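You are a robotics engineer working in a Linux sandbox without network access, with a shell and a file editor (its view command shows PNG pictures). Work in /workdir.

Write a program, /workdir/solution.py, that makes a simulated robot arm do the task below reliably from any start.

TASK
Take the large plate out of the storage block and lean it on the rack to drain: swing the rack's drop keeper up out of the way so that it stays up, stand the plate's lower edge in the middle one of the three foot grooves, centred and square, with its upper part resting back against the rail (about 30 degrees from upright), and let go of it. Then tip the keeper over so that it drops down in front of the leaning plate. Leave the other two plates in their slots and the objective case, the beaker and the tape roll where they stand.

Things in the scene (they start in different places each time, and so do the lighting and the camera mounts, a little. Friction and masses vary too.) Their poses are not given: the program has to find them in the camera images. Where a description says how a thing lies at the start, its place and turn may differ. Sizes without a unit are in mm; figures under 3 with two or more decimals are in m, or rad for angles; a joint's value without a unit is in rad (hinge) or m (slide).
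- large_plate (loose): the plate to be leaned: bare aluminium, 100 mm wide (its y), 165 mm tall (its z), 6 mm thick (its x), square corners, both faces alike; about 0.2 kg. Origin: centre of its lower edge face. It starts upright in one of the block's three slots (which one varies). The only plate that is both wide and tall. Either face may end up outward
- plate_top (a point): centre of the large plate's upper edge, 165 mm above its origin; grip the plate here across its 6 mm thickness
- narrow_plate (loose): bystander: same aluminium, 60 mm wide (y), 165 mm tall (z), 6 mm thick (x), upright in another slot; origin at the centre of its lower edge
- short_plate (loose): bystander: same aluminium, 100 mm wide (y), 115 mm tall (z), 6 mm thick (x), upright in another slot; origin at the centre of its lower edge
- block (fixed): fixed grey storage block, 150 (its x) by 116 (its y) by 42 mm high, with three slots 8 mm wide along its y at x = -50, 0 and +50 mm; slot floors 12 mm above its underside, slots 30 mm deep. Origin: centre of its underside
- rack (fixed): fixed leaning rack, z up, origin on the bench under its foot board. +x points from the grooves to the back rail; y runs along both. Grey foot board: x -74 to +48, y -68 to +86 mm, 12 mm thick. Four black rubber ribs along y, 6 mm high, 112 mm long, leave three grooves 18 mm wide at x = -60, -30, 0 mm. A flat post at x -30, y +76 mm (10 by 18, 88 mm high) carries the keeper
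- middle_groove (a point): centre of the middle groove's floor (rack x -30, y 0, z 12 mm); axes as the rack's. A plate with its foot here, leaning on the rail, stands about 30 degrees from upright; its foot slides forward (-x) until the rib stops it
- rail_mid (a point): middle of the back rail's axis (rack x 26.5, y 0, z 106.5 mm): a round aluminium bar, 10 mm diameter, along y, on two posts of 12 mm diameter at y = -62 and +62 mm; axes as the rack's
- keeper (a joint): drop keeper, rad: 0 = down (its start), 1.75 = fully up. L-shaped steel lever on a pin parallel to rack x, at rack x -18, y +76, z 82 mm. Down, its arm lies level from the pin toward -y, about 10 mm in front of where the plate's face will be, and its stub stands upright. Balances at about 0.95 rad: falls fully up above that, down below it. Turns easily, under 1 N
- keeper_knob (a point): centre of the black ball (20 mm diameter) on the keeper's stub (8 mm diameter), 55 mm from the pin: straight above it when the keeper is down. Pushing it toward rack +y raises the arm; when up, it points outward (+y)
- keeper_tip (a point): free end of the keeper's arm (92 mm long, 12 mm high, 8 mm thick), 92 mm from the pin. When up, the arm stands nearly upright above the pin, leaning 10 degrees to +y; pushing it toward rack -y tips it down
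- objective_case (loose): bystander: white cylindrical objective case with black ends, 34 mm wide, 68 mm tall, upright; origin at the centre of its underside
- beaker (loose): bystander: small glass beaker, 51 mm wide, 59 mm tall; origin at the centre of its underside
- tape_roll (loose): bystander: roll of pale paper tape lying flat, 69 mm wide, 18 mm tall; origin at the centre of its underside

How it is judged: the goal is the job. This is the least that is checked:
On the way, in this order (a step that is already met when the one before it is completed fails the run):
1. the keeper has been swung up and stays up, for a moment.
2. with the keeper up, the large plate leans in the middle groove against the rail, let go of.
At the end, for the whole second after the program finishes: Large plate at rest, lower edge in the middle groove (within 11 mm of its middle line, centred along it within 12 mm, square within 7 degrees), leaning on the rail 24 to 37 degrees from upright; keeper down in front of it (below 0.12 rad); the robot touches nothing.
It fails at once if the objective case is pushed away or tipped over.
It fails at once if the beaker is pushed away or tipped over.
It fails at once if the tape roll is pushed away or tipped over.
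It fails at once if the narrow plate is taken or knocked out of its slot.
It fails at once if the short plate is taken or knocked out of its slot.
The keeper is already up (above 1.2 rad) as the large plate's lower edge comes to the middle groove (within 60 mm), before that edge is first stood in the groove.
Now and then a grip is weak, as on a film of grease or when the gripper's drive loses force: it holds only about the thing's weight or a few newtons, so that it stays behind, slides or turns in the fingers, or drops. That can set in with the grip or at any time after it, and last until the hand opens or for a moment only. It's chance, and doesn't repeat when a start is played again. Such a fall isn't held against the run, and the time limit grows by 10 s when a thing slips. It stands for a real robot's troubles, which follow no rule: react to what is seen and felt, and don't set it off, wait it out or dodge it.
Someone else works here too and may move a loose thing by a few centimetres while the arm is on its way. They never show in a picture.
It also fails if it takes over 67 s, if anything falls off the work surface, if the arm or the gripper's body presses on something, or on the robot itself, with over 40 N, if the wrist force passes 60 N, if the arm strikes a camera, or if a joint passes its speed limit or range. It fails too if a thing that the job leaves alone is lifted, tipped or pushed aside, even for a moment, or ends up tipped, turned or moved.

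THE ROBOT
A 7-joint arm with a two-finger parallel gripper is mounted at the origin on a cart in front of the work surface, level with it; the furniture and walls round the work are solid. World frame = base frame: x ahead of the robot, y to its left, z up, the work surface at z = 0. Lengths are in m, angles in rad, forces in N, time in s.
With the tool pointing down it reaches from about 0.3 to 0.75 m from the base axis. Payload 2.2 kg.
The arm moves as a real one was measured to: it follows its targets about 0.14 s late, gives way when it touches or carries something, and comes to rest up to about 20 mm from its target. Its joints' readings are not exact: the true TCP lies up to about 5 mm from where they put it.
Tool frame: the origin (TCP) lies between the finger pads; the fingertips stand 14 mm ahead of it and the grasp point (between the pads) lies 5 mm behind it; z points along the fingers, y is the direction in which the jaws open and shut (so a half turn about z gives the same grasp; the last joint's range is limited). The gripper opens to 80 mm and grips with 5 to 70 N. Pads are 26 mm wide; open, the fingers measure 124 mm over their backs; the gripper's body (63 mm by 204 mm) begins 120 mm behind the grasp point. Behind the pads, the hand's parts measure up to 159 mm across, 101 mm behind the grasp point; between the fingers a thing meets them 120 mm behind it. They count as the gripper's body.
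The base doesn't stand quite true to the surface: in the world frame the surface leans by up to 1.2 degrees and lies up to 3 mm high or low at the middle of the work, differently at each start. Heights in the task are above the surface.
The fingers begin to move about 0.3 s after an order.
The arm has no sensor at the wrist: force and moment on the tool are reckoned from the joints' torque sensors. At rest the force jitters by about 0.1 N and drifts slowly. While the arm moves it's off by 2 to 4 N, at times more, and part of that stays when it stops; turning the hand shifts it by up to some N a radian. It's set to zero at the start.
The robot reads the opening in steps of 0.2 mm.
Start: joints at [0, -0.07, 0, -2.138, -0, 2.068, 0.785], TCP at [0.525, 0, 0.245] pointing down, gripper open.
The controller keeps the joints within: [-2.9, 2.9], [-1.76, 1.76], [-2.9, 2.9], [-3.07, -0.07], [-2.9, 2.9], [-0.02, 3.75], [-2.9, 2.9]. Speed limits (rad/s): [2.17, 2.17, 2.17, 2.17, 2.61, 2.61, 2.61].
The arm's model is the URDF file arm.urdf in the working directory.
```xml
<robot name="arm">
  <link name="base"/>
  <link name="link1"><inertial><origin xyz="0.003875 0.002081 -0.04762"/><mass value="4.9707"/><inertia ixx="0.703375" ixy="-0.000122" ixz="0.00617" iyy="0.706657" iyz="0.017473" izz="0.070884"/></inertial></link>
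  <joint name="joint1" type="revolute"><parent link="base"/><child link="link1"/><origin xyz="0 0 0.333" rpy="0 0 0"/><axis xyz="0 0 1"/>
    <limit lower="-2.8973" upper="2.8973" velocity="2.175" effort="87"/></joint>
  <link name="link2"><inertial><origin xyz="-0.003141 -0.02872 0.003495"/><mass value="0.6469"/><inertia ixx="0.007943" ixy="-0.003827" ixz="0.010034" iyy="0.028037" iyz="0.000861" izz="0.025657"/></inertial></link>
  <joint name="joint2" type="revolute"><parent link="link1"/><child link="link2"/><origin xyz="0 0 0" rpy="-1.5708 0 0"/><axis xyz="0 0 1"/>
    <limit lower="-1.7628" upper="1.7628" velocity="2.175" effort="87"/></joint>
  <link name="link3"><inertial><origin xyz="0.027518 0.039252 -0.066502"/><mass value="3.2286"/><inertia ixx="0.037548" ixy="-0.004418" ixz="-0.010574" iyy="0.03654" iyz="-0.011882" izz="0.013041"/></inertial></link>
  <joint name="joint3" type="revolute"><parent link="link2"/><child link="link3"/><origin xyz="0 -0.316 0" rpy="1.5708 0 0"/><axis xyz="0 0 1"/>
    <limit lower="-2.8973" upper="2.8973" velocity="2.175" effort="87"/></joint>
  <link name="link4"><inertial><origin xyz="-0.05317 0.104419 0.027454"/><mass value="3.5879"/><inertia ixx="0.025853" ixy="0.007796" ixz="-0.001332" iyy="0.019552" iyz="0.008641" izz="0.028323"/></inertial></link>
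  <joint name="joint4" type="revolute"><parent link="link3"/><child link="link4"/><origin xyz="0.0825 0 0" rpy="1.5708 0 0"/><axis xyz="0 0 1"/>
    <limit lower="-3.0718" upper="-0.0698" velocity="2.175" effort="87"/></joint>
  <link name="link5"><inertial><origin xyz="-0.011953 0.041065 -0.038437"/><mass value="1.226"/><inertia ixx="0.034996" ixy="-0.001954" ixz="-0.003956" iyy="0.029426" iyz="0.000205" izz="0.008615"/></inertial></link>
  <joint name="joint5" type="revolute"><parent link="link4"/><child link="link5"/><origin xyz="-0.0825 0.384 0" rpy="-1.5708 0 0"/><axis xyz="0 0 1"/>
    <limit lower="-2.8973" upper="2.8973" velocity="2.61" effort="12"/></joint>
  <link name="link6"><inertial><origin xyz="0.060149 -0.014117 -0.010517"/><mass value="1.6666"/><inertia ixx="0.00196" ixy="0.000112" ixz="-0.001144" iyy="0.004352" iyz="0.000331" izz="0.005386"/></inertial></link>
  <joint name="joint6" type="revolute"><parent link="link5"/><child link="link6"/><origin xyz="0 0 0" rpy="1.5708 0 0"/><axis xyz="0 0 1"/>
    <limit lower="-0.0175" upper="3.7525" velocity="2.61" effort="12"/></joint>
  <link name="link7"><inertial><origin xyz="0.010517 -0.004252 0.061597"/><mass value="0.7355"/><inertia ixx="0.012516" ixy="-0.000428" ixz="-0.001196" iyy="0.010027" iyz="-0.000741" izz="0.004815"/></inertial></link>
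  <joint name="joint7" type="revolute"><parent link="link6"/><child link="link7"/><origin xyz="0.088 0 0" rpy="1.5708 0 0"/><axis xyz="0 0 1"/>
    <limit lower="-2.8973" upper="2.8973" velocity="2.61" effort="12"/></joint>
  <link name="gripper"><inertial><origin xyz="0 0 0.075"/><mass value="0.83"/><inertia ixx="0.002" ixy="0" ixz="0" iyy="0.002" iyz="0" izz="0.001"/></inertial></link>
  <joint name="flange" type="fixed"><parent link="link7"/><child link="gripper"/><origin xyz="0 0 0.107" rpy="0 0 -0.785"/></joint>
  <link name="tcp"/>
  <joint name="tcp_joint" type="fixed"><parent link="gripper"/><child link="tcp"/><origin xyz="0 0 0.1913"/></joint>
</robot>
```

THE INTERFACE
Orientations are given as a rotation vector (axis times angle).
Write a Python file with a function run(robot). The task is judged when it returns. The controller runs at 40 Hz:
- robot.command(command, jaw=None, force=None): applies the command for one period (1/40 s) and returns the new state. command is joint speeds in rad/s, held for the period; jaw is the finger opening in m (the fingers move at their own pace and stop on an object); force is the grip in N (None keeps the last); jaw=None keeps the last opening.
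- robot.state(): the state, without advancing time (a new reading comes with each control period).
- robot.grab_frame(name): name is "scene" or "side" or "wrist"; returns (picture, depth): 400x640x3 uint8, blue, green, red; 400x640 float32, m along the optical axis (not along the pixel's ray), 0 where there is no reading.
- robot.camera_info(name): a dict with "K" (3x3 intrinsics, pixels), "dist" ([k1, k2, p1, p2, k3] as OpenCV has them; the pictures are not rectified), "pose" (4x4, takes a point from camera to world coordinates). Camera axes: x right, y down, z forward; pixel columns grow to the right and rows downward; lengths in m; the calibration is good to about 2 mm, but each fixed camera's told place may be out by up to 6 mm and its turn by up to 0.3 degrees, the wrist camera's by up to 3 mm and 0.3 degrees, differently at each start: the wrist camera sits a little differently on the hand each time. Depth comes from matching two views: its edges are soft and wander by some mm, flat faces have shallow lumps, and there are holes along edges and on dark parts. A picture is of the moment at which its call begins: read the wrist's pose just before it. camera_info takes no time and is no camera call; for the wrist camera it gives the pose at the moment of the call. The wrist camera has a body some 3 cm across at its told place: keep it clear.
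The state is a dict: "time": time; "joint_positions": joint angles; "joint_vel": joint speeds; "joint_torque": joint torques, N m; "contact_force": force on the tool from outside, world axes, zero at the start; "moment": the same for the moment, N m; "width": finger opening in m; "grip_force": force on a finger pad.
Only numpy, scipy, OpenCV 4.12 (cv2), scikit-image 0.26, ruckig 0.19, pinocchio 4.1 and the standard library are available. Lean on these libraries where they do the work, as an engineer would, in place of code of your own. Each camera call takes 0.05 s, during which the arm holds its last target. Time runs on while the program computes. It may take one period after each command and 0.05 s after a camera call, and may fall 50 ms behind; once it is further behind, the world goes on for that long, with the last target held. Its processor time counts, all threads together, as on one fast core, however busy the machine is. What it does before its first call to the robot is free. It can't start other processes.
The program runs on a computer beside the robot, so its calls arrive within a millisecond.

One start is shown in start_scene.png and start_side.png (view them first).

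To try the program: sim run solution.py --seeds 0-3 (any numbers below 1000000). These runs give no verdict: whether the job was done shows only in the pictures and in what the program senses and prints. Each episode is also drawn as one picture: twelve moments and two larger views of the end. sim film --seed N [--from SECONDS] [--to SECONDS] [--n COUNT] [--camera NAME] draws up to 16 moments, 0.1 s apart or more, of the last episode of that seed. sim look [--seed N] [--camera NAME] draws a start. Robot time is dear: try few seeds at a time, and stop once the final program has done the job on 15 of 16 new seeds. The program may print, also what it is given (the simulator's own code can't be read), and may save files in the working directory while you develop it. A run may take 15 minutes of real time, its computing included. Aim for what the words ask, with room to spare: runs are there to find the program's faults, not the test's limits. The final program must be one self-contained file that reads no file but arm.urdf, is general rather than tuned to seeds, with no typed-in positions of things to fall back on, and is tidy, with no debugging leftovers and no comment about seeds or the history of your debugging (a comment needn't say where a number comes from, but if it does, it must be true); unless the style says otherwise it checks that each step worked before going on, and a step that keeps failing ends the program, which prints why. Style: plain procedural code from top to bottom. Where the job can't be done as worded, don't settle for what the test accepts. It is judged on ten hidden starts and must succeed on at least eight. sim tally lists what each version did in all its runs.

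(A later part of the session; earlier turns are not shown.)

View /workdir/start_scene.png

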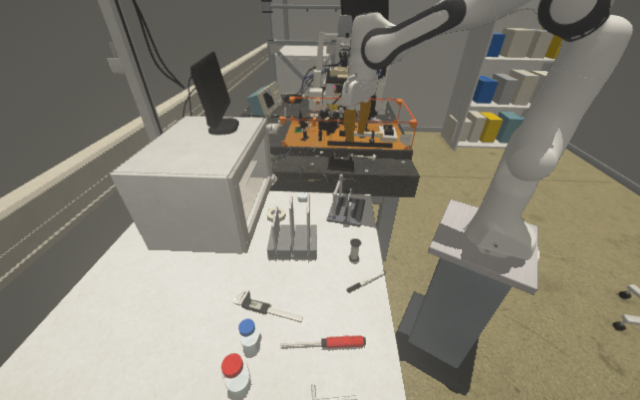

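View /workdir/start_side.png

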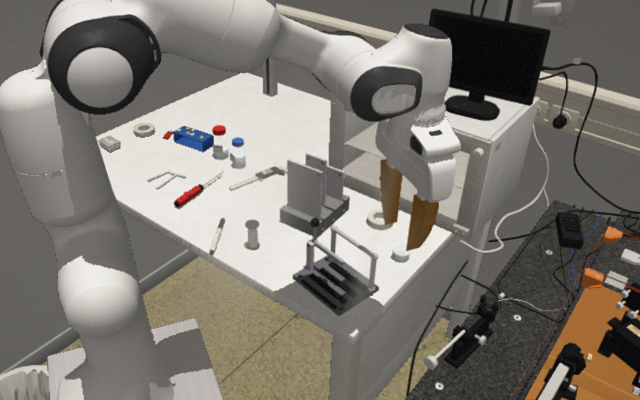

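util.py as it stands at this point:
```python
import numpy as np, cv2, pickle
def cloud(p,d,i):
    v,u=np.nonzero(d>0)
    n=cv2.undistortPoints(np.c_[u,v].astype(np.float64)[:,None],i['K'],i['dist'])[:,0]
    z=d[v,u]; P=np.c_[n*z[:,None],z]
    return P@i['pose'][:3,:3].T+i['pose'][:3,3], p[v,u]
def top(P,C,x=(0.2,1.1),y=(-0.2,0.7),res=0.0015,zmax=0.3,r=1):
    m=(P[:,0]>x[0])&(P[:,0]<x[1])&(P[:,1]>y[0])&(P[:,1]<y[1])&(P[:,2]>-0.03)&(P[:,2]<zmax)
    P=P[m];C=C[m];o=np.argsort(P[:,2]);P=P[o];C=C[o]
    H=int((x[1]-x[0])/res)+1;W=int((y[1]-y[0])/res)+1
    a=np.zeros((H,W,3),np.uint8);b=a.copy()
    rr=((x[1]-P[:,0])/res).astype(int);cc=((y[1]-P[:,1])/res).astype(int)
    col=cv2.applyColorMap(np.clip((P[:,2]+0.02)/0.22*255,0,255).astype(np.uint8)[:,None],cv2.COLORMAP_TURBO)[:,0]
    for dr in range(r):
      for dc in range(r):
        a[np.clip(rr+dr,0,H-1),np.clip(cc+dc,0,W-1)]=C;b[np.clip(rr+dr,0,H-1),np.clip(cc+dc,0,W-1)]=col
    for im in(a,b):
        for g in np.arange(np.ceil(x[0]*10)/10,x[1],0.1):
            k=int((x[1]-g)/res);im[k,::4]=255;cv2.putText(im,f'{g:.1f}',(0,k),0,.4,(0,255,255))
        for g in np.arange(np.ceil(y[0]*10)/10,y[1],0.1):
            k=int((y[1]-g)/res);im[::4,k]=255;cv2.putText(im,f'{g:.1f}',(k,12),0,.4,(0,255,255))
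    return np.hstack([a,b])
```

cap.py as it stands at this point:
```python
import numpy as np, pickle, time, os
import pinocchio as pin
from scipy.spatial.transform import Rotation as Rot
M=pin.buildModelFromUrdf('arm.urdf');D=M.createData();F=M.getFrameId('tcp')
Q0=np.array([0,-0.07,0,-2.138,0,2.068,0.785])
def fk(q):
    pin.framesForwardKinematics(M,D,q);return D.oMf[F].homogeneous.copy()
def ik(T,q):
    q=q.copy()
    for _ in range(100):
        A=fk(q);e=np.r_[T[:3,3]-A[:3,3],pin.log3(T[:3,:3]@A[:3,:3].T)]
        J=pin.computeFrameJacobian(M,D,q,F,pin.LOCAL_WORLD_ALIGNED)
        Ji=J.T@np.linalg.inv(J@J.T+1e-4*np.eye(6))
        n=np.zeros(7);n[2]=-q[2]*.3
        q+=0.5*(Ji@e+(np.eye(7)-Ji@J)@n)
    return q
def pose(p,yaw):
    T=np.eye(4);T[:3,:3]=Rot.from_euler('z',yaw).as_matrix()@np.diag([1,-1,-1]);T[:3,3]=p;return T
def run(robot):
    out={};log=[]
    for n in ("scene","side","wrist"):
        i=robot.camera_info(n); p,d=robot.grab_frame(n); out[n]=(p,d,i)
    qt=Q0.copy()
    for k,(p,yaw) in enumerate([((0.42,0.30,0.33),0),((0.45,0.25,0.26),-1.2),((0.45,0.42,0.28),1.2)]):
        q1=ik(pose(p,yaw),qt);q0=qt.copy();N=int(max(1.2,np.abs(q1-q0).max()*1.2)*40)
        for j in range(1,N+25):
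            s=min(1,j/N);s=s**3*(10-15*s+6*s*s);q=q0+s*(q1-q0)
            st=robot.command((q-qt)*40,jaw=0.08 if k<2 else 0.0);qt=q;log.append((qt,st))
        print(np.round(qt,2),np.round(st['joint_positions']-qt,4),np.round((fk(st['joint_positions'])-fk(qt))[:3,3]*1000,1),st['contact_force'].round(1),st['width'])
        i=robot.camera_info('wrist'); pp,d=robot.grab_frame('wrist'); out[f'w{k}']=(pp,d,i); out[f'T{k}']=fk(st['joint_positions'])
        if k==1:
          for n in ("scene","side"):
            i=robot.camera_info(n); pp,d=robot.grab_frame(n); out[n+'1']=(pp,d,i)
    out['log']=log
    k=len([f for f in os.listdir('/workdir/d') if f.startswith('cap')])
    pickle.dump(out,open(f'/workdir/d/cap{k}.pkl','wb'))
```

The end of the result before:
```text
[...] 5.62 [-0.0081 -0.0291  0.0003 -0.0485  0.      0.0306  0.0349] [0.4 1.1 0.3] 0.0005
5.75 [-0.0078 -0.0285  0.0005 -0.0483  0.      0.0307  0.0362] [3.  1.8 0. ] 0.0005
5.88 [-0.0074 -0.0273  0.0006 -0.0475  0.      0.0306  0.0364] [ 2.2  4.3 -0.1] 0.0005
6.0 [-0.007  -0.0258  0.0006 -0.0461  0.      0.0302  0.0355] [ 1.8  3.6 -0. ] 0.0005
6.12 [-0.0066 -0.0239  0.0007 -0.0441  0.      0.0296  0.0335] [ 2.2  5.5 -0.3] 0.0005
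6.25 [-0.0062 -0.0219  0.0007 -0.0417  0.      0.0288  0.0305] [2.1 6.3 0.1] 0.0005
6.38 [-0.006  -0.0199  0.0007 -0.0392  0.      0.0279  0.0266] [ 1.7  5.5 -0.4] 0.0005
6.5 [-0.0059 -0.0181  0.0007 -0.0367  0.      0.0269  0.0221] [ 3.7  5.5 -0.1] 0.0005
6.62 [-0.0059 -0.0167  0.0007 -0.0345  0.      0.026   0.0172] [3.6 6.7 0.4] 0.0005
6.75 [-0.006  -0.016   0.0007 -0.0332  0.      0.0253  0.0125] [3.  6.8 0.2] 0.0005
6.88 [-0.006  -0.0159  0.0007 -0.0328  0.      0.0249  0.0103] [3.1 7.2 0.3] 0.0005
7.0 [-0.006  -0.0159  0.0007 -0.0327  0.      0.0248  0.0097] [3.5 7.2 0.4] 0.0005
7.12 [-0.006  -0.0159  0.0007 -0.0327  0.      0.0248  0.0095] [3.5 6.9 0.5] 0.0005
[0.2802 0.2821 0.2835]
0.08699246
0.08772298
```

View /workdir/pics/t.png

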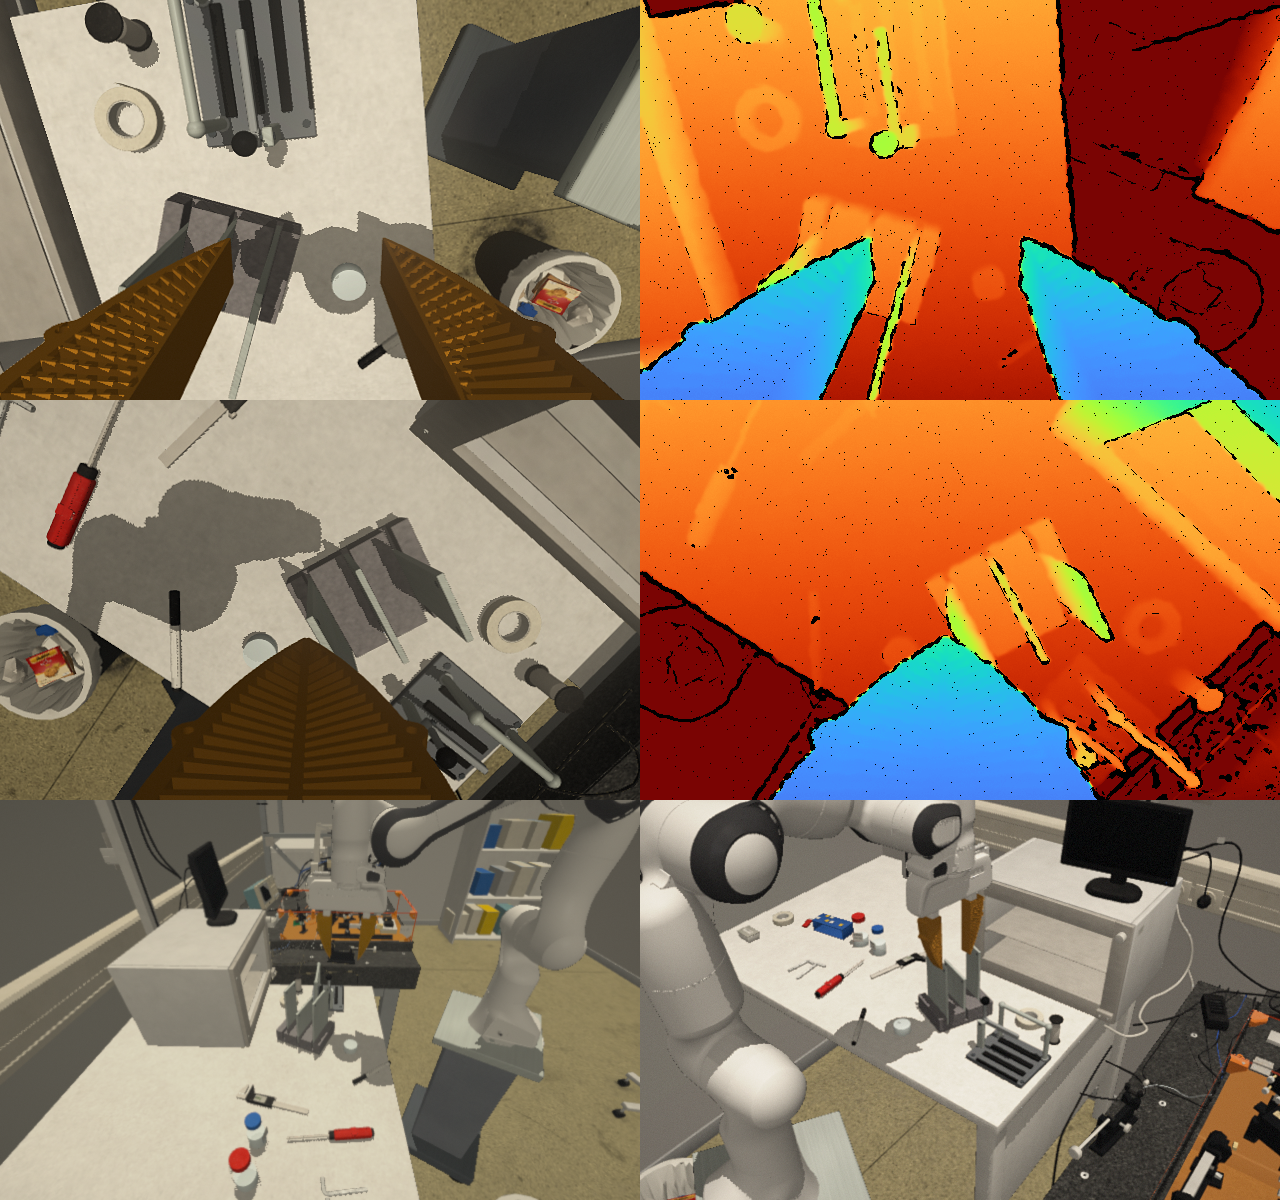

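```bash
cd /workdir; python3 - <<'E'
s=open('cap.py').read()
s=s[:s.index('def run')]+'''
def run(robot):
    out={};log=[];qt=Q0.copy()
    k=len([f for f in os.listdir('/workdir/d') if f.startswith('cap')])
    def go(q1,N):
        nonlocal qt
        q0=qt.copy()
        for j in range(1,N+16):
            s=min(1,j/N);s=s**3*(10-15*s+6*s*s);q=q0+s*(q1-q0)
            st=robot.command((q-qt)*40);qt=q
        return st
    for n in ("scene","side","wrist"):
        i=robot.camera_info(n); p,d=robot.grab_frame(n); out[n]=(p,d,i)
    st=go(ik(pose((0.47,0.30,0.36),0),qt),48)
    i=robot.camera_info('wrist'); pp,d=robot.grab_frame('wrist'); out['w0']=(pp,d,i); out['T0']=fk(st['joint_positions'])
    if k==4:
        go(ik(pose((0.5,0.25,0.30),1.57),qt),60)
        for v in [.04]*40+[0]*16+[-.04]*60+[0]*16+[.15]*16+[0]*16+[-.15]*16+[0]*16:
            st=robot.command(np.ones(7)*v);qt=qt+v/40;log.append((qt,st))
    out['log']=log
    pickle.dump(out,open(f'/workdir/d/cap{k}.pkl','wb'))
'''
open('cap.py','w').write(s)
E
for s in 4 5 6 7 8 9 10 11 12; do sim run cap.py --seeds $s|head -1; done; python3 -c "
from util import *
np.set_printoptions(precision=1,suppress=True,linewidth=160)
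im=[pickle.load(open(f'd/cap{k}.pkl','rb'))['w0'][0] for k in range(4,13)]
cv2.imwrite('pics/t.png',np.vstack([np.hstack(im[i:i+3]) for i in (0,3,6)]))
L=pickle.load(open('d/cap4.pkl','rb'))['log']
for i in range(0,len(L),3):
  q,s=L[i];print(i,round((q-L[0][0])[0]*1e3,1),(s['joint_positions']-L[0][0])*1e3,s['contact_force'])
"
```

View /workdir/pics/t.png

```text
seed 4: ran (9.85 s)
seed 5: ran (3.08 s)
seed 6: ran (3.08 s)
seed 7: ran (3.08 s)
seed 8: ran (3.08 s)
seed 9: ran (3.08 s)
seed 10: ran (3.08 s)
seed 11: ran (3.08 s)
seed 12: ran (3.08 s)
0 0.0 [  2.7   4.1  -2.9   6.5  -1.  -15.3  13.3] [9.  0.1 0.8]
3 3.0 [  2.7   4.1  -2.9   6.5  -1.  -14.5  13. ] [8.3 0.3 1. ]
6 6.0 [  2.7   4.1  -2.4   6.5  -1.  -12.1  13. ] [7.8 0.2 1.5]
9 9.0 [ 2.7  4.2  0.   6.5 -1.  -8.9 13. ] [ 7.5  0.5 -0.8]
12 12.0 [ 3.   4.6  4.1  6.5 -1.  -5.1 13. ] [ 6.8 -0.5  0.5]
15 15.0 [ 4.6  5.4  8.3  6.5 -1.  -0.9 13. ] [ 7.3 -0.4  0.1]
18 18.0 [ 7.2  6.6 12.1  6.5 -1.   3.5 13. ] [ 8.  -0.7  1.5]
21 21.0 [10.5  8.1 15.4  6.5 -0.9  8.  13. ] [ 7.7 -1.2 -0.2]
24 24.0 [13.7  9.7 18.4  6.5  0.7 12.6 13. ] [ 6.6 -1.3 -0.1]
27 27.0 [16.8 11.3 21.3  6.5  3.3 17.2 13. ] [ 6.9 -1.3  0.3]
30 30.0 [19.7 12.9 24.1  6.5  6.4 21.7 13. ] [7.3 0.5 0.5]
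33 33.0 [22.5 14.3 27.   6.5  9.6 26.1 13.1] [ 7.9 -0.4 -0.6]
36 36.0 [25.2 15.9 29.8  7.2 12.8 30.  14.1] [6.8 0.1 0.7]
39 39.0 [28.1 17.9 32.7  8.7 15.9 33.5 16.2] [ 7.4 -0.5  0. ]
42 39.0 [30.9 20.1 35.6 10.9 18.5 36.4 18.7] [6.9 0.1 0.4]
45 39.0 [33.3 22.2 37.5 13.  19.5 37.7 21. ] [ 7.  -1.4  0.3]
48 39.0 [34.5 23.6 38.2 14.5 19.7 38.1 22.1] [ 7.6 -0.5  0.2]
51 39.0 [34.7 24.4 38.2 15.3 19.9 38.1 22.1] [ 7.7 -0.4  0.2]
54 39.0 [34.7 24.7 38.2 15.7 19.9 38.1 22.1] [ 7.6 -0.2 -0.1]
57 37.0 [34.7 24.7 38.2 15.8 19.9 38.1 22.1] [ 7.4 -0.1 -0.1]
60 34.0 [34.7 24.7 38.2 15.8 19.9 38.1 22.1] [ 7.3  0.2 -0.1]
63 31.0 [34.7 24.7 37.4 15.8 19.9 38.1 22.1] [6.8 0.  0.2]
66 28.0 [34.5 24.7 34.8 15.8 19.9 38.1 22.1] [6.8 0.3 0.2]
69 25.0 [33.2 24.7 31.3 15.8 19.9 38.1 22.1] [7.  1.6 0.3]
72 22.0 [30.6 24.7 27.7 15.8 19.9 38.1 22.1] [ 7.9 -0.   0.1]
75 19.0 [27.3 24.7 24.3 15.8 19.9 37.8 22.1] [6.2 0.1 0.1]
78 16.0 [23.9 24.7 21.2 15.8 19.9 36.  22.1] [ 6.4  0.7 -0.8]
81 13.0 [20.6 24.7 18.1 15.8 19.9 33.  22.1] [7.4 0.1 0.1]
84 10.0 [17.5 24.7 15.2 15.8 19.9 29.6 22.1] [ 6.1  0.3 -0.8]
87 7.0 [14.6 24.7 12.3 15.8 19.9 26.  21.3] [ 7.2 -0.4  0.3]
90 4.0 [11.7 24.7  9.3 15.8 19.9 22.4 19.1] [ 5.8 -0.1 -0.2]
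93 1.0 [ 8.7 24.7  6.2 15.8 19.9 18.8 16.2] [ 6.8  0.4 -1. ]
96 -2.0 [ 5.6 24.7  3.1 15.8 19.1 15.1 12.9] [ 7.5 -1.  -1. ]
99 -5.0 [ 2.5 24.7  0.  15.8 17.1 11.4  9.7] [ 7.1 -0.9 -1.1]
102 -8.0 [-0.6 24.7 -3.  15.8 14.5  7.8  6.7] [ 7.1 -0.1  1. ]
105 -11.0 [-3.7 24.6 -6.1 15.7 11.6  4.1  3.8] [ 6.1 -0.9  1. ]
108 -14.0 [-6.7 23.7 -9.1 14.9  8.7  0.6  0.8] [ 6.3 -1.3  0.7]
111 -17.0 [ -9.7  22.1 -12.1  13.3   5.7  -2.8  -2.1] [ 7.   1.2 -0.5]
114 -20.0 [-12.7  19.8 -15.1  11.1   2.7  -6.2  -5. ] [6.8 0.5 1.1]
117 -21.0 [-15.7  16.9 -18.1   8.4  -0.2  -9.4  -8. ] [ 7.3 -0.4  1. ]
120 -21.0 [-18.3  14.1 -20.4   5.8  -1.6 -11.3 -10.6] [ 8.2 -1.1 -0.5]
123 -21.0 [-19.9  12.  -21.4   3.8  -2.  -12.  -12.1] [ 8.5 -1.   0.2]
126 -21.0 [-20.3  10.6 -21.6   2.5  -2.2 -12.1 -12.3] [ 8.2 -0.3  0.5]
129 -21.0 [-20.3  10.  -21.6   1.9  -2.2 -12.1 -12.3] [ 8.6 -0.6  0.1]
132 -17.3 [-20.3   9.9 -21.6   1.6  -2.2 -12.1 -12.3] [ 8.4 -1.1 -0. ]
135 -6.0 [-20.2   9.9 -20.8   1.6  -2.2 -12.1 -12.3] [ 8.6 -1.5  0.4]
138 5.2 [-18.7   9.9 -15.5   1.6  -2.2 -11.4 -12.3] [ 8.4 -1.8 -0.3]
141 16.5 [-12.8   9.9  -5.8   1.6  -2.2  -5.1 -12.3] [ 8.1 -2.1 -0.5]
144 27.7 [-2.5  9.9  6.1  1.6  0.2  6.  -7.3] [ 7.9 -1.3  0.1]
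147 39.0 [10.4 10.7 18.8  2.3  7.  18.7  3.2] [6.5 0.2 0. ]
150 39.0 [23.9 13.8 30.9  5.4 14.5 30.3 15.5] [6.2 0.8 0. ]
153 39.0 [34.7 17.7 38.6  9.4 16.9 35.9 25.7] [ 5.2  1.6 -0.4]
156 39.0 [40.2 21.1 41.3 12.4 17.4 37.9 30. ] [ 6.3  0.8 -0.7]
159 39.0 [40.9 23.3 41.1 14.2 17.7 38.4 30.2] [ 6.8 -0.5 -1.2]
162 39.0 [40.9 24.7 40.5 15.3 17.7 38.4 30.2] [ 7.  -0.2 -1.5]
165 31.5 [40.8 25.2 39.9 15.8 17.7 38.4 30.2] [ 7.5  0.5 -1.5]
168 20.2 [39.6 25.3 36.9 15.8 17.7 38.4 30.2] [ 7.2  1.6 -1.2]
171 9.0 [34.6 25.2 29.4 15.8 17.7 36.7 30.2] [6.6 2.5 0.2]
174 -2.3 [25.3 25.2 18.6 15.8 17.7 29.  26.2] [ 7.1  0.8 -0.2]
177 -13.5 [12.7 25.2  6.1 15.8 14.8 17.4 15.3] [ 6.3 -0.1 -0.4]
180 -21.0 [-1.2 24.2 -6.7 15.   7.5  4.5  2.3] [7.1 0.2 0.3]
183 -21.0 [-14.2  21.2 -17.6  12.    1.8  -5.7 -10.1] [ 7.2 -1.4  1.2]
186 -21.0 [-23.3  17.5 -23.5   8.5   0.5 -10.1 -18.5] [ 6.3 -1.1 -0.1]
189 -21.0 [-26.7  14.3 -24.8   5.7   0.1 -11.7 -20.7] [ 7.9 -0.4 -0.3]
192 -21.0 [-26.7  11.9 -24.3   3.7  -0.  -12.2 -20.7] [ 6.9  0.3 -0.6]
195 -21.0 [-26.7  10.4 -23.7   2.5  -0.  -12.3 -20.7] [ 7.7  0.2 -0.8]
```

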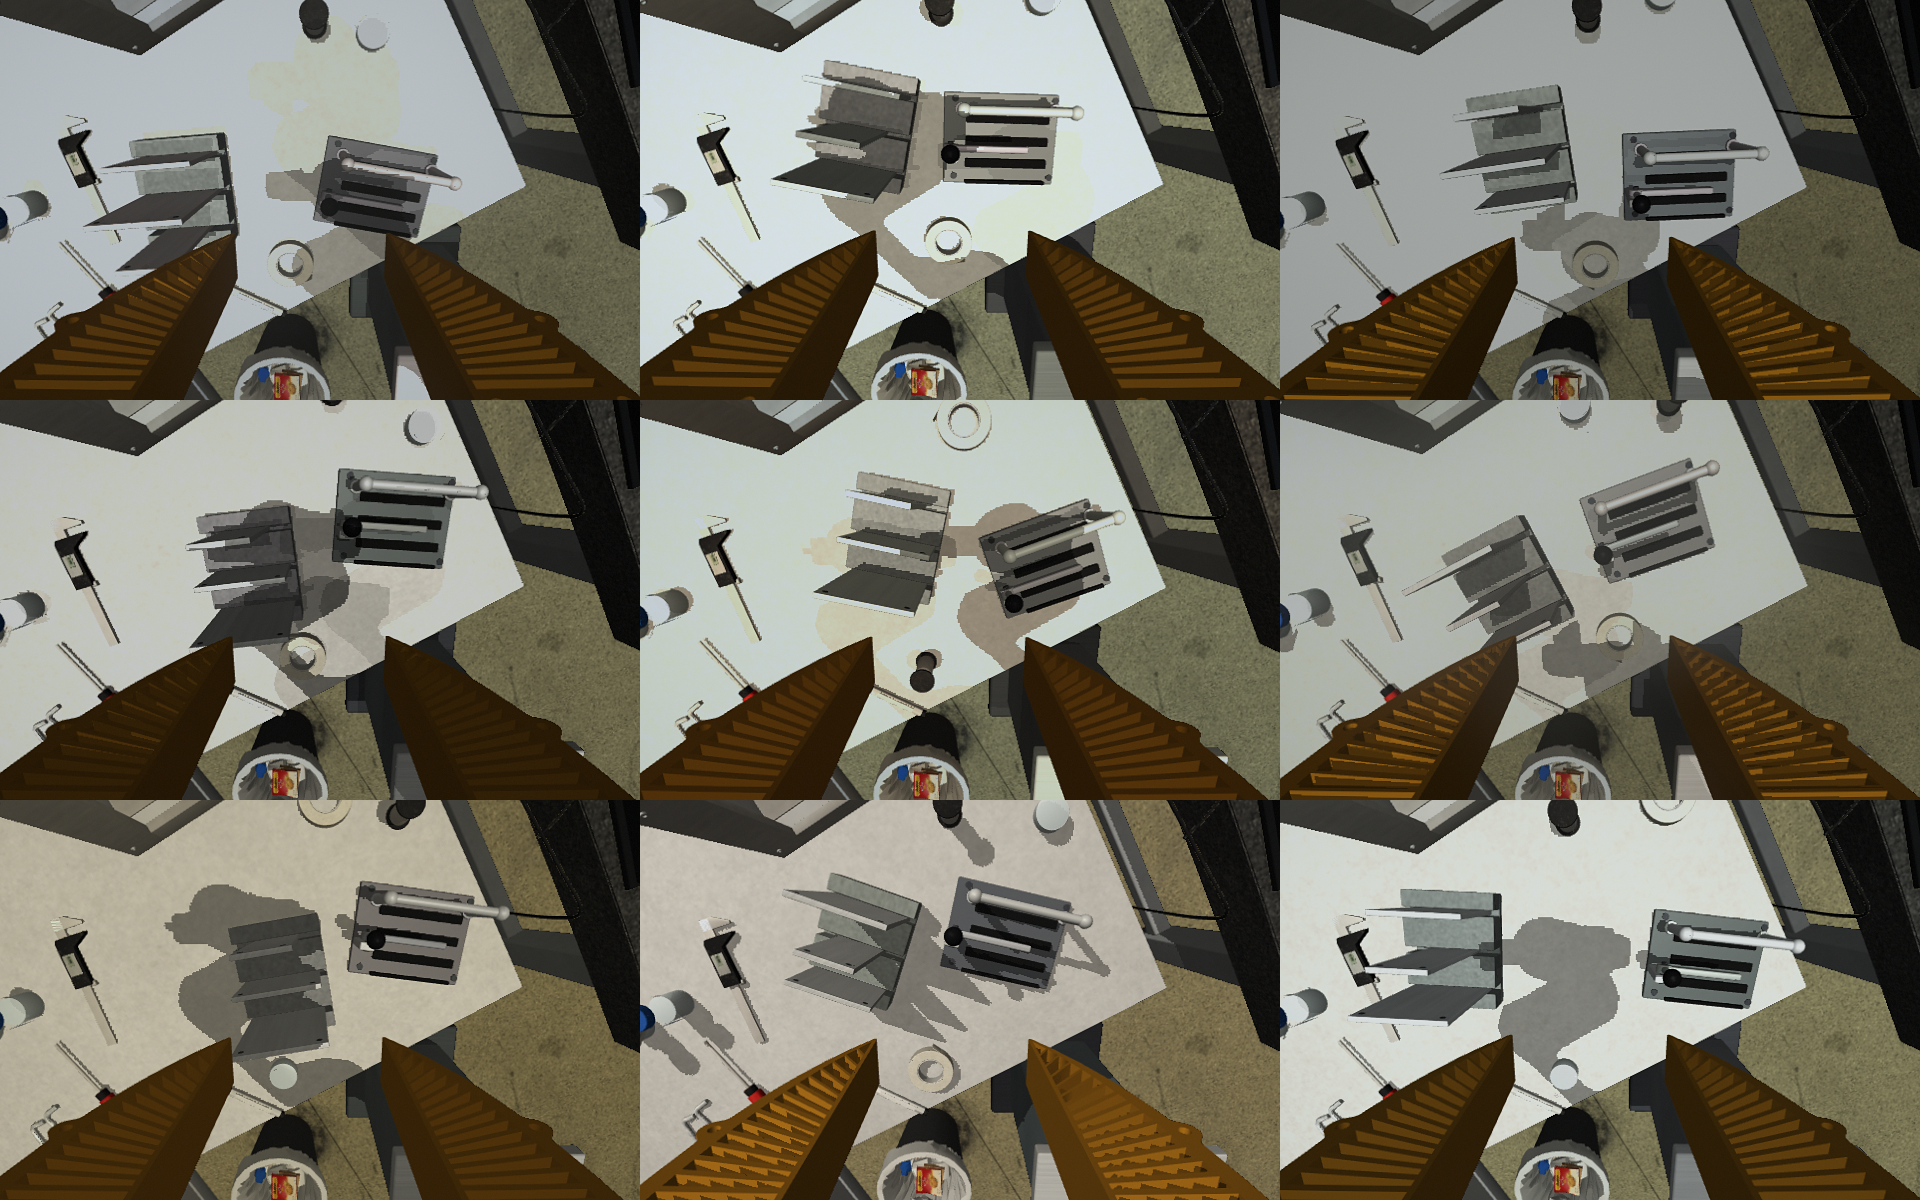

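```bash
cd /workdir; cat > armsim.py <<'E'
import numpy as np, pinocchio as pin, pickle
M=pin.buildModelFromUrdf('arm.urdf');D=M.createData();F=M.getFrameId('gripper')
class Arm:
    def __init__(s,p,q):
        p=np.asarray(p);s.Kq=p[:7];s.Dq=p[7:14];s.fr=p[14:21];s.Kx=np.repeat(p[21:23],3);s.Dx=np.repeat(p[23:25],3);s.arm=np.r_[[p[25]]*4,[p[26]]*3];s.delay=p[27]
        s.q=q.copy();s.v=np.zeros(7);s.t=0;s.h=[q.copy()];s.f=np.zeros(7);s.ext=None
    def step(s,qt):
        s.h.append(qt.copy());dt=0.025/4
        J=pin.computeFrameJacobian(M,D,s.q,F,pin.LOCAL_WORLD_ALIGNED)
        K=np.diag(s.Kq)+J.T@(s.Kx[:,None]*J);B=np.diag(s.Dq)+J.T@(s.Dx[:,None]*J)
        H=pin.crba(M,D,s.q);H=np.triu(H)+np.triu(H,1).T+np.diag(s.arm)
        A=H+dt*B*.5;Ai=np.linalg.inv(A)
        for k in range(4):
            s.t+=dt;x=min(max((s.t-s.delay)/.025,0),len(s.h)-1-1e-9);i=int(x);qd=s.h[i]+(x-i)*(s.h[i+1]-s.h[i])
            tau=K@(qd-s.q)-B@s.v
            if s.ext is not None: tau=tau+s.ext(s.q)
            v=s.v+Ai@(dt*tau+s.f);lim=s.fr*dt
            for _ in range(4):
                for j in range(7):
                    n=min(max(s.f[j]-v[j]/Ai[j,j],-lim[j]),lim[j]);d=n-s.f[j]
                    if d: v+=Ai[j]*d;s.f[j]=n
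            s.v=v;s.q=s.q+dt*v
        return s.q.copy()
P0=np.r_[40,30,50,25,35,25,10, 4,6,5,5,3,2,1, .6,.8,.6,.8,.6,.3,.3, 500,15,37,2,.1,.05,.02]
logs=[pickle.load(open(f'd/cap{k}.pkl','rb'))['log'] for k in (1,4)]
def res(lp):
    r=[]
    for L in logs:
        a=Arm(np.exp(lp),L[0][1]['joint_positions']);a.h=[L[0][0].copy()]
        for q,s in L: r.append(a.step(q)-s['joint_positions'])
    return np.r_[np.ravel(r)*1e3,(lp-np.log(P0))*3]
if __name__=='__main__':
    from scipy.optimize import least_squares
    from multiprocessing import Pool
    np.set_printoptions(precision=3,suppress=True,linewidth=160)
    print(res(np.log(P0)).std())
    with Pool(4) as pool:
        def jac(x):
            R=pool.map(res,[x]+[x+0.02*e for e in np.eye(len(x))]);return (np.array(R[1:])-R[0]).T/0.02
        o=least_squares(res,np.log(P0),jac,max_nfev=20)
    print(o.fun.std(),np.exp(o.x));np.save('d/p.npy',np.exp(o.x))
    print(o.fun[:-28].reshape(-1,7).std(0))
E
OMP_NUM_THREADS=1 python3 armsim.py
```

```text
7.748129948839902
3.5959803452719004 [ 31.719  74.918  46.756   8.17   22.926  28.535  11.242   3.933  17.935   5.222   0.493   2.16    3.38    1.101   0.83    1.366   0.717   0.973   0.872
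   0.54    0.431 426.33   16.028  38.005   1.902   0.15    0.019   0.034]
[0.839 4.108 0.543 1.487 0.247 1.802 1.784]
```

```bash
cd /workdir; cat > tune.py <<'E'
from armsim import *
from cap import ik,pose,fk,Q0
from multiprocessing import Pool
import itertools
PS=[np.load('d/p.npy'),P0*np.r_[[1]*14,[1.4]*7,[1]*7]]
way=[((.5,.25,.30),1.57,1.5),((.5,.25,.2),1.57,1),((.503,.248,.2),1.6,.4),((.5,.25,.17),1.6,1),((.45,.45,.3),1.3,1.5),((.45,.45,.17),1.3,1.5)]
Q=[];q=Q0
for p,y,T in way: q=ik(pose(p,y),q);Q.append(q)
def foot(q): T=fk(q);return T[:3,3]+.14*T[:3,2]
def ev(a):
    kp,ki,c,e0=a;out=[]
    for P in PS:
        A=Arm(P,Q[0]);I=np.zeros(7);hist=[Q[0]]*6;q=Q[0];E=[]
        for q0,q1,w in zip(Q,Q[1:],way[1:]):
            N=int(w[2]*40);er=[]
            for j in range(1,N+61):
                s=min(1,j/N);s=s**3*(10-15*s+6*s*s);r=q0+s*(q1-q0);hist.append(r)
                e=hist[-6]-q;I=np.clip(I+(ki*e+c*np.clip(e/e0,-1,1))/40,-.06,.06)
                q=A.step(r+I+kp*e);er.append(max(np.linalg.norm(foot(q)-foot(hist[-6])),np.linalg.norm((fk(q)-fk(hist[-6]))[:3,3]))*1e3)
            E.append([max(er[:N]),er[N+12],er[N+24],max(er[N+40:])])
        out+=list(np.mean(E,0))
    return a,np.round(out,1)
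with Pool(4) as p:
    for r in p.map(ev,[(0,0,0,1)]+list(itertools.product([0,1,2],[3,6],[0,.02,.05],[.002]))):print(*r)
E
OMP_NUM_THREADS=1 python3 tune.py
```

```text
(0, 0, 0, 1) [8.8 5.2 5.2 5.2 5.8 2.9 2.9 2.9]
(0, 3, 0, 0.002) [8.5 4.1 4.  3.4 7.6 2.2 2.1 1.6]
(0, 3, 0.02, 0.002) [10.9  4.5  5.   3.9  8.6  2.9  2.7  2.8]
(0, 3, 0.05, 0.002) [15.3  9.6  9.3 12.5 12.4  6.4  8.2  9.8]
(0, 6, 0, 0.002) [11.6  5.5  3.2  3.3  8.4  2.7  2.1  1.5]
(0, 6, 0.02, 0.002) [12.7  5.4  4.1  5.4  9.2  3.6  3.9  4. ]
(0, 6, 0.05, 0.002) [26.4 20.9 24.7 25.  21.4 11.2  9.6 18.5]
(1, 3, 0, 0.002) [5.8 1.5 1.4 1.2 4.8 0.9 0.8 0.8]
(1, 3, 0.02, 0.002) [6.4 1.7 1.1 1.2 5.9 1.1 1.  1.2]
(1, 3, 0.05, 0.002) [10.1  4.1  3.5  5.1  8.3  3.6  3.3  4.6]
(1, 6, 0, 0.002) [6.4 1.7 1.4 1.  5.3 0.8 0.7 0.6]
(1, 6, 0.02, 0.002) [6.6 1.9 1.5 1.3 6.2 1.8 1.2 1. ]
(1, 6, 0.05, 0.002) [12.9  7.7  7.1  9.6 10.9  7.8  3.4  8.5]
(2, 3, 0, 0.002) [5.8 1.4 1.2 1.  4.5 0.7 0.7 0.7]
(2, 3, 0.02, 0.002) [6.5 1.5 1.2 1.1 4.8 1.4 0.9 0.7]
(2, 3, 0.05, 0.002) [14.6  8.  14.1 16.  11.3  5.2  9.2 10.9]
(2, 6, 0, 0.002) [7.8 2.  2.1 0.7 4.9 1.2 1.  0.8]
(2, 6, 0.02, 0.002) [14.8  3.7 14.9 21.9  5.3  1.5  1.1  0.6]
(2, 6, 0.05, 0.002) [134.4 119.9  83.8 185.9  60.1  61.1  47.1  84.6]
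```

```bash
cd /workdir; cat > per.py <<'E'
import numpy as np, cv2
from scipy.spatial.transform import Rotation
from scipy.optimize import least_squares
from scipy.ndimage import map_coordinates
def frame(p=(0,0,0),yaw=0.,lean=0.):
    T=np.eye(4);T[:3,:3]=Rotation.from_euler('ZY',[yaw,lean]).as_matrix();T[:3,3]=p;return T
def into(T,P): return (P-T[:3,3])@T[:3,:3]
def out_of(T,P): return np.asarray(P)@T[:3,:3].T+T[:3,3]
def fit_bench(P):
    P=P[::11];P=P[(abs(P[:,2])<0.02)&(np.hypot(P[:,0],P[:,1])<0.8)]
    A=np.c_[P[:,:2],np.ones(len(P))];keep=np.ones(len(P),bool)
    for tol in (.012,.008,.005,.003,.002,.002):
        c=np.linalg.lstsq(A[keep],P[keep,2],rcond=None)[0];keep=abs(A@c-P[:,2])<tol
    T=np.eye(4);T[:3,:3]=Rotation.align_vectors([[-c[0],-c[1],1]],[[0,0,1]])[0].as_matrix();T[2,3]=c[2];return T
def patch(xs,ys,z): return [(x,y,z) for x in xs for y in ys]
L=np.linspace
RACK=np.array(patch([26.5],L(-60,60,13),111)+patch([-18],L(-10,60,8),88)+patch([-18,-18,-18],[76],146)+patch([-64,-45,0,40],L(-58,76,5),14)+patch([-84,58],L(-60,80,4),0)+patch(L(-60,35,3),[-78,96],0))/1e3
BLOCK=np.array(patch([-68,-33,-17,17,33,68],L(-50,50,5),42)+patch([-85,85],L(-50,50,5),0)+patch(L(-68,68,6),[-68,68],0))/1e3
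def find(P,model,turns):
    cell=.003;P=P[(P[:,2]>-.01)&(P[:,2]<.2)&(np.hypot(P[:,0],P[:,1])<0.85)]
    pad=45;lo=P[:,:2].min(0)-pad*cell;ij=((P[:,:2]-lo)/cell).astype(int)
    H=np.full(ij.max(0)+pad+1,-1.);np.maximum.at(H,tuple(ij.T),P[:,2])
    votes={h:np.where(H<-.5,1,3*(abs(H-h)<.007)).astype(np.uint8) for h in set(model[:,2])}
    n,m=np.array(H.shape)-2*pad;best=(0,None)
    for yaw in turns:
        S=np.zeros((n,m),np.uint8)
        for (i,j),h in zip(np.rint(out_of(frame(yaw=yaw),model)[:,:2]/cell).astype(int)+pad,model[:,2]): S+=votes[h][i:i+n,j:j+m]
        S=cv2.GaussianBlur(S.astype(np.float32),(3,3),0)
        k=np.unravel_index(S.argmax(),S.shape)
        if S[k]>best[0]: best=(S[k],frame((*(lo+(np.array(k)+pad+.5)*cell),0),yaw))
    return best[0]/3/len(model),best[1]
E
cat > t1.py <<'E'
from util import *;from per import *;import time
from cap import ik,fk,Q0
np.set_printoptions(precision=3,suppress=True,linewidth=160)
for k in range(13):
    o=pickle.load(open(f'd/cap{k}.pkl','rb'));P,C=cloud(*o['w0']);t=time.time()
    B=fit_bench(P);Pb=into(B,P)
    s,R=find(Pb,RACK,np.radians(np.arange(-180,180,3)));s2,K=find(Pb,BLOCK,np.radians(np.arange(-90,90,3)))
    y=lambda T:round(np.degrees(np.arctan2(T[1,0],T[0,0])))
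    Q=into(K,Pb);pl=[];near=[]
    for x in(-.05,0,.05):
        m=Q[(abs(Q[:,0]-x)<.012)&(abs(Q[:,1])<.1)&(Q[:,2]>.1)&(Q[:,2]<.19)];z=np.percentile(m[:,2],95);m=m[m[:,2]>z-.006]
        a,b=np.percentile(m[:,1],[1,99]);pl.append((round(z*1e3),round((b-a)*1e3),round((a+b)*500),round((np.median(m[:,0])-x)*1e3)))
        near.append((into(R,out_of(K,[x,a,0]))[:2]*1e3).round())
    # oven front line
    n=np.array([.33,.2]);n/=np.linalg.norm(n)
    cl=[]
    for tl in (.35,.52):
        T=R@frame((-.03,0,.012),0,tl);c=out_of(T,[[a,b,z] for a in(-.102,.102) for b in(-.032,.032) for z in (.27,.34)])
        cl.append(round(1e3*(np.array([.6,.51])@n-(c[c[:,2]<.3,:2]@n).max())))
    print(k,round(time.time()-t,2),round(s,2),R[:2,3],y(R),round(s2,2),K[:2,3],y(K),pl,np.ravel(near),cl)
o=pickle.load(open('d/cap1.pkl','rb'));P,C=cloud(*o['w1']);Q=into(o['T1'],P)*1e3
for z in range(-80,20,8):
    m=Q[(abs(Q[:,2]-z)<1)&(abs(Q[:,1])<90)&(abs(Q[:,0])<40)]
    if len(m):
        m=m[m[:,1]>0];print(z,np.percentile(m[:,0],[2,50,98]),np.percentile(m[:,1],[2,50,98]))
E
python3 t1.py
```

```text
0 0.11 0.91 [0.481 0.228] -12 0.8 [0.469 0.462] 9 [(127, 93, 5, 5), (177, 58, -3, 4), (177, 97, -3, 2)] [-92. 170. -49. 197.   5. 196.] [93, 60]
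1 0.1 0.84 [0.562 0.164] 27 0.76 [0.496 0.38 ] 9 [(177, 94, -6, 4), (127, 96, -3, 4), (177, 55, -7, 2)] [-25. 187.  24. 174.  76. 174.] [28, -17]
2 0.1 0.92 [0.451 0.204] -9 0.8 [0.496 0.414] 0 [(127, 94, -5, 4), (177, 97, -4, 3), (178, 56, -4, 2)] [-30. 155.  20. 162.  66. 190.] [126, 92]
3 0.1 0.94 [0.496 0.229] 12 0.65 [0.436 0.457] -24 [(175, 96, 2, 7), (126, 95, 3, 6), (176, 56, 2, 6)] [-79. 228. -37. 199.  14. 185.] [52, 9]
4 0.1 0.9 [0.446 0.207] -9 0.68 [0.425 0.477] 6 [(177, 53, 4, 4), (177, 94, -2, 4), (127, 96, 0, 4)] [-105.  229.  -50.  216.   -2.  229.] [129, 95]
5 0.1 0.93 [0.515 0.227] 0 0.77 [0.515 0.419] -9 [(176, 93, 0, 1), (177, 57, 0, 0), (125, 93, -5, -1)] [-57. 154.  -4. 164.  41. 133.] [46, 8]
6 0.1 0.94 [0.466 0.175] 3 0.78 [0.481 0.397] 9 [(126, 94, -10, 6), (176, 95, -4, 5), (176, 58, -9, 4)] [-17. 159.  32. 169.  80. 189.] [112, 73]
7 0.1 0.9 [0.54  0.182] -3 0.71 [0.459 0.383] 6 [(176, 91, -5, 6), (127, 93, -2, 5), (177, 56, 1, 4)] [-133.  139.  -84.  148.  -38.  178.] [52, 15]
8 0.1 0.9 [0.489 0.166] 21 0.78 [0.498 0.379] -9 [(176, 94, -1, 4), (126, 95, -5, 4), (176, 58, -5, 3)] [ 17. 179.  59. 151. 111. 141.] [88, 44]
9 0.1 0.93 [0.538 0.227] 21 0.77 [0.439 0.41 ] 30 [(127, 47, -20, 2), (176, 55, 4, 3), (177, 95, 1, 2)] [-69. 156. -23. 183.  30. 169.] [15, -29]
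10 0.1 0.88 [0.522 0.159] -6 0.72 [0.447 0.339] 12 [(177, 91, 3, 6), (127, 92, 1, 6), (177, 54, -1, 5)] [-128.  115.  -79.  128.  -37.  160.] [84, 48]
11 0.1 0.92 [0.518 0.22 ] -12 0.65 [0.488 0.424] -15 [(126, 91, 3, 8), (176, 54, -1, 8), (177, 93, -4, 8)] [-124.  154.  -73.  165.  -24.  140.] [66, 33]
12 0.1 0.91 [0.489 0.141] -3 0.76 [0.483 0.486] -3 [(176, 95, 0, 6), (176, 58, -2, 6), (126, 95, 2, 5)] [-74. 297. -24. 313.  26. 298.] [117, 80]
-80 [-2.605 10.892 12.242] [37.686 54.801 73.987]
-72 [-8.782 10.746 11.976] [37.702 53.418 75.908]
-64 [-10.449  10.442  12.025] [37.829 50.249 76.98 ]
-56 [-12.231  10.11   11.974] [37.591 46.872 71.155]
-48 [-12.543  10.138  11.95 ] [37.389 48.569 65.863]
-40 [-15.283   9.649  11.72 ] [37.79  47.46  71.838]
-32 [-11.261   9.471  11.588] [37.819 47.914 81.118]
-24 [-20.301   9.017  11.406] [38.017 45.385 77.663]
-16 [-13.559   8.454  11.417] [38.093 41.636 57.863]
-8 [-24.844   7.764  11.084] [38.013 41.072 65.901]
0 [-23.661   7.562  11.348] [37.857 38.782 49.021]
8 [-35.158   0.821  10.297] [38.143 38.977 72.483]
16 [-26.001  -1.177   8.021] [39.22  40.069 49.299]
```

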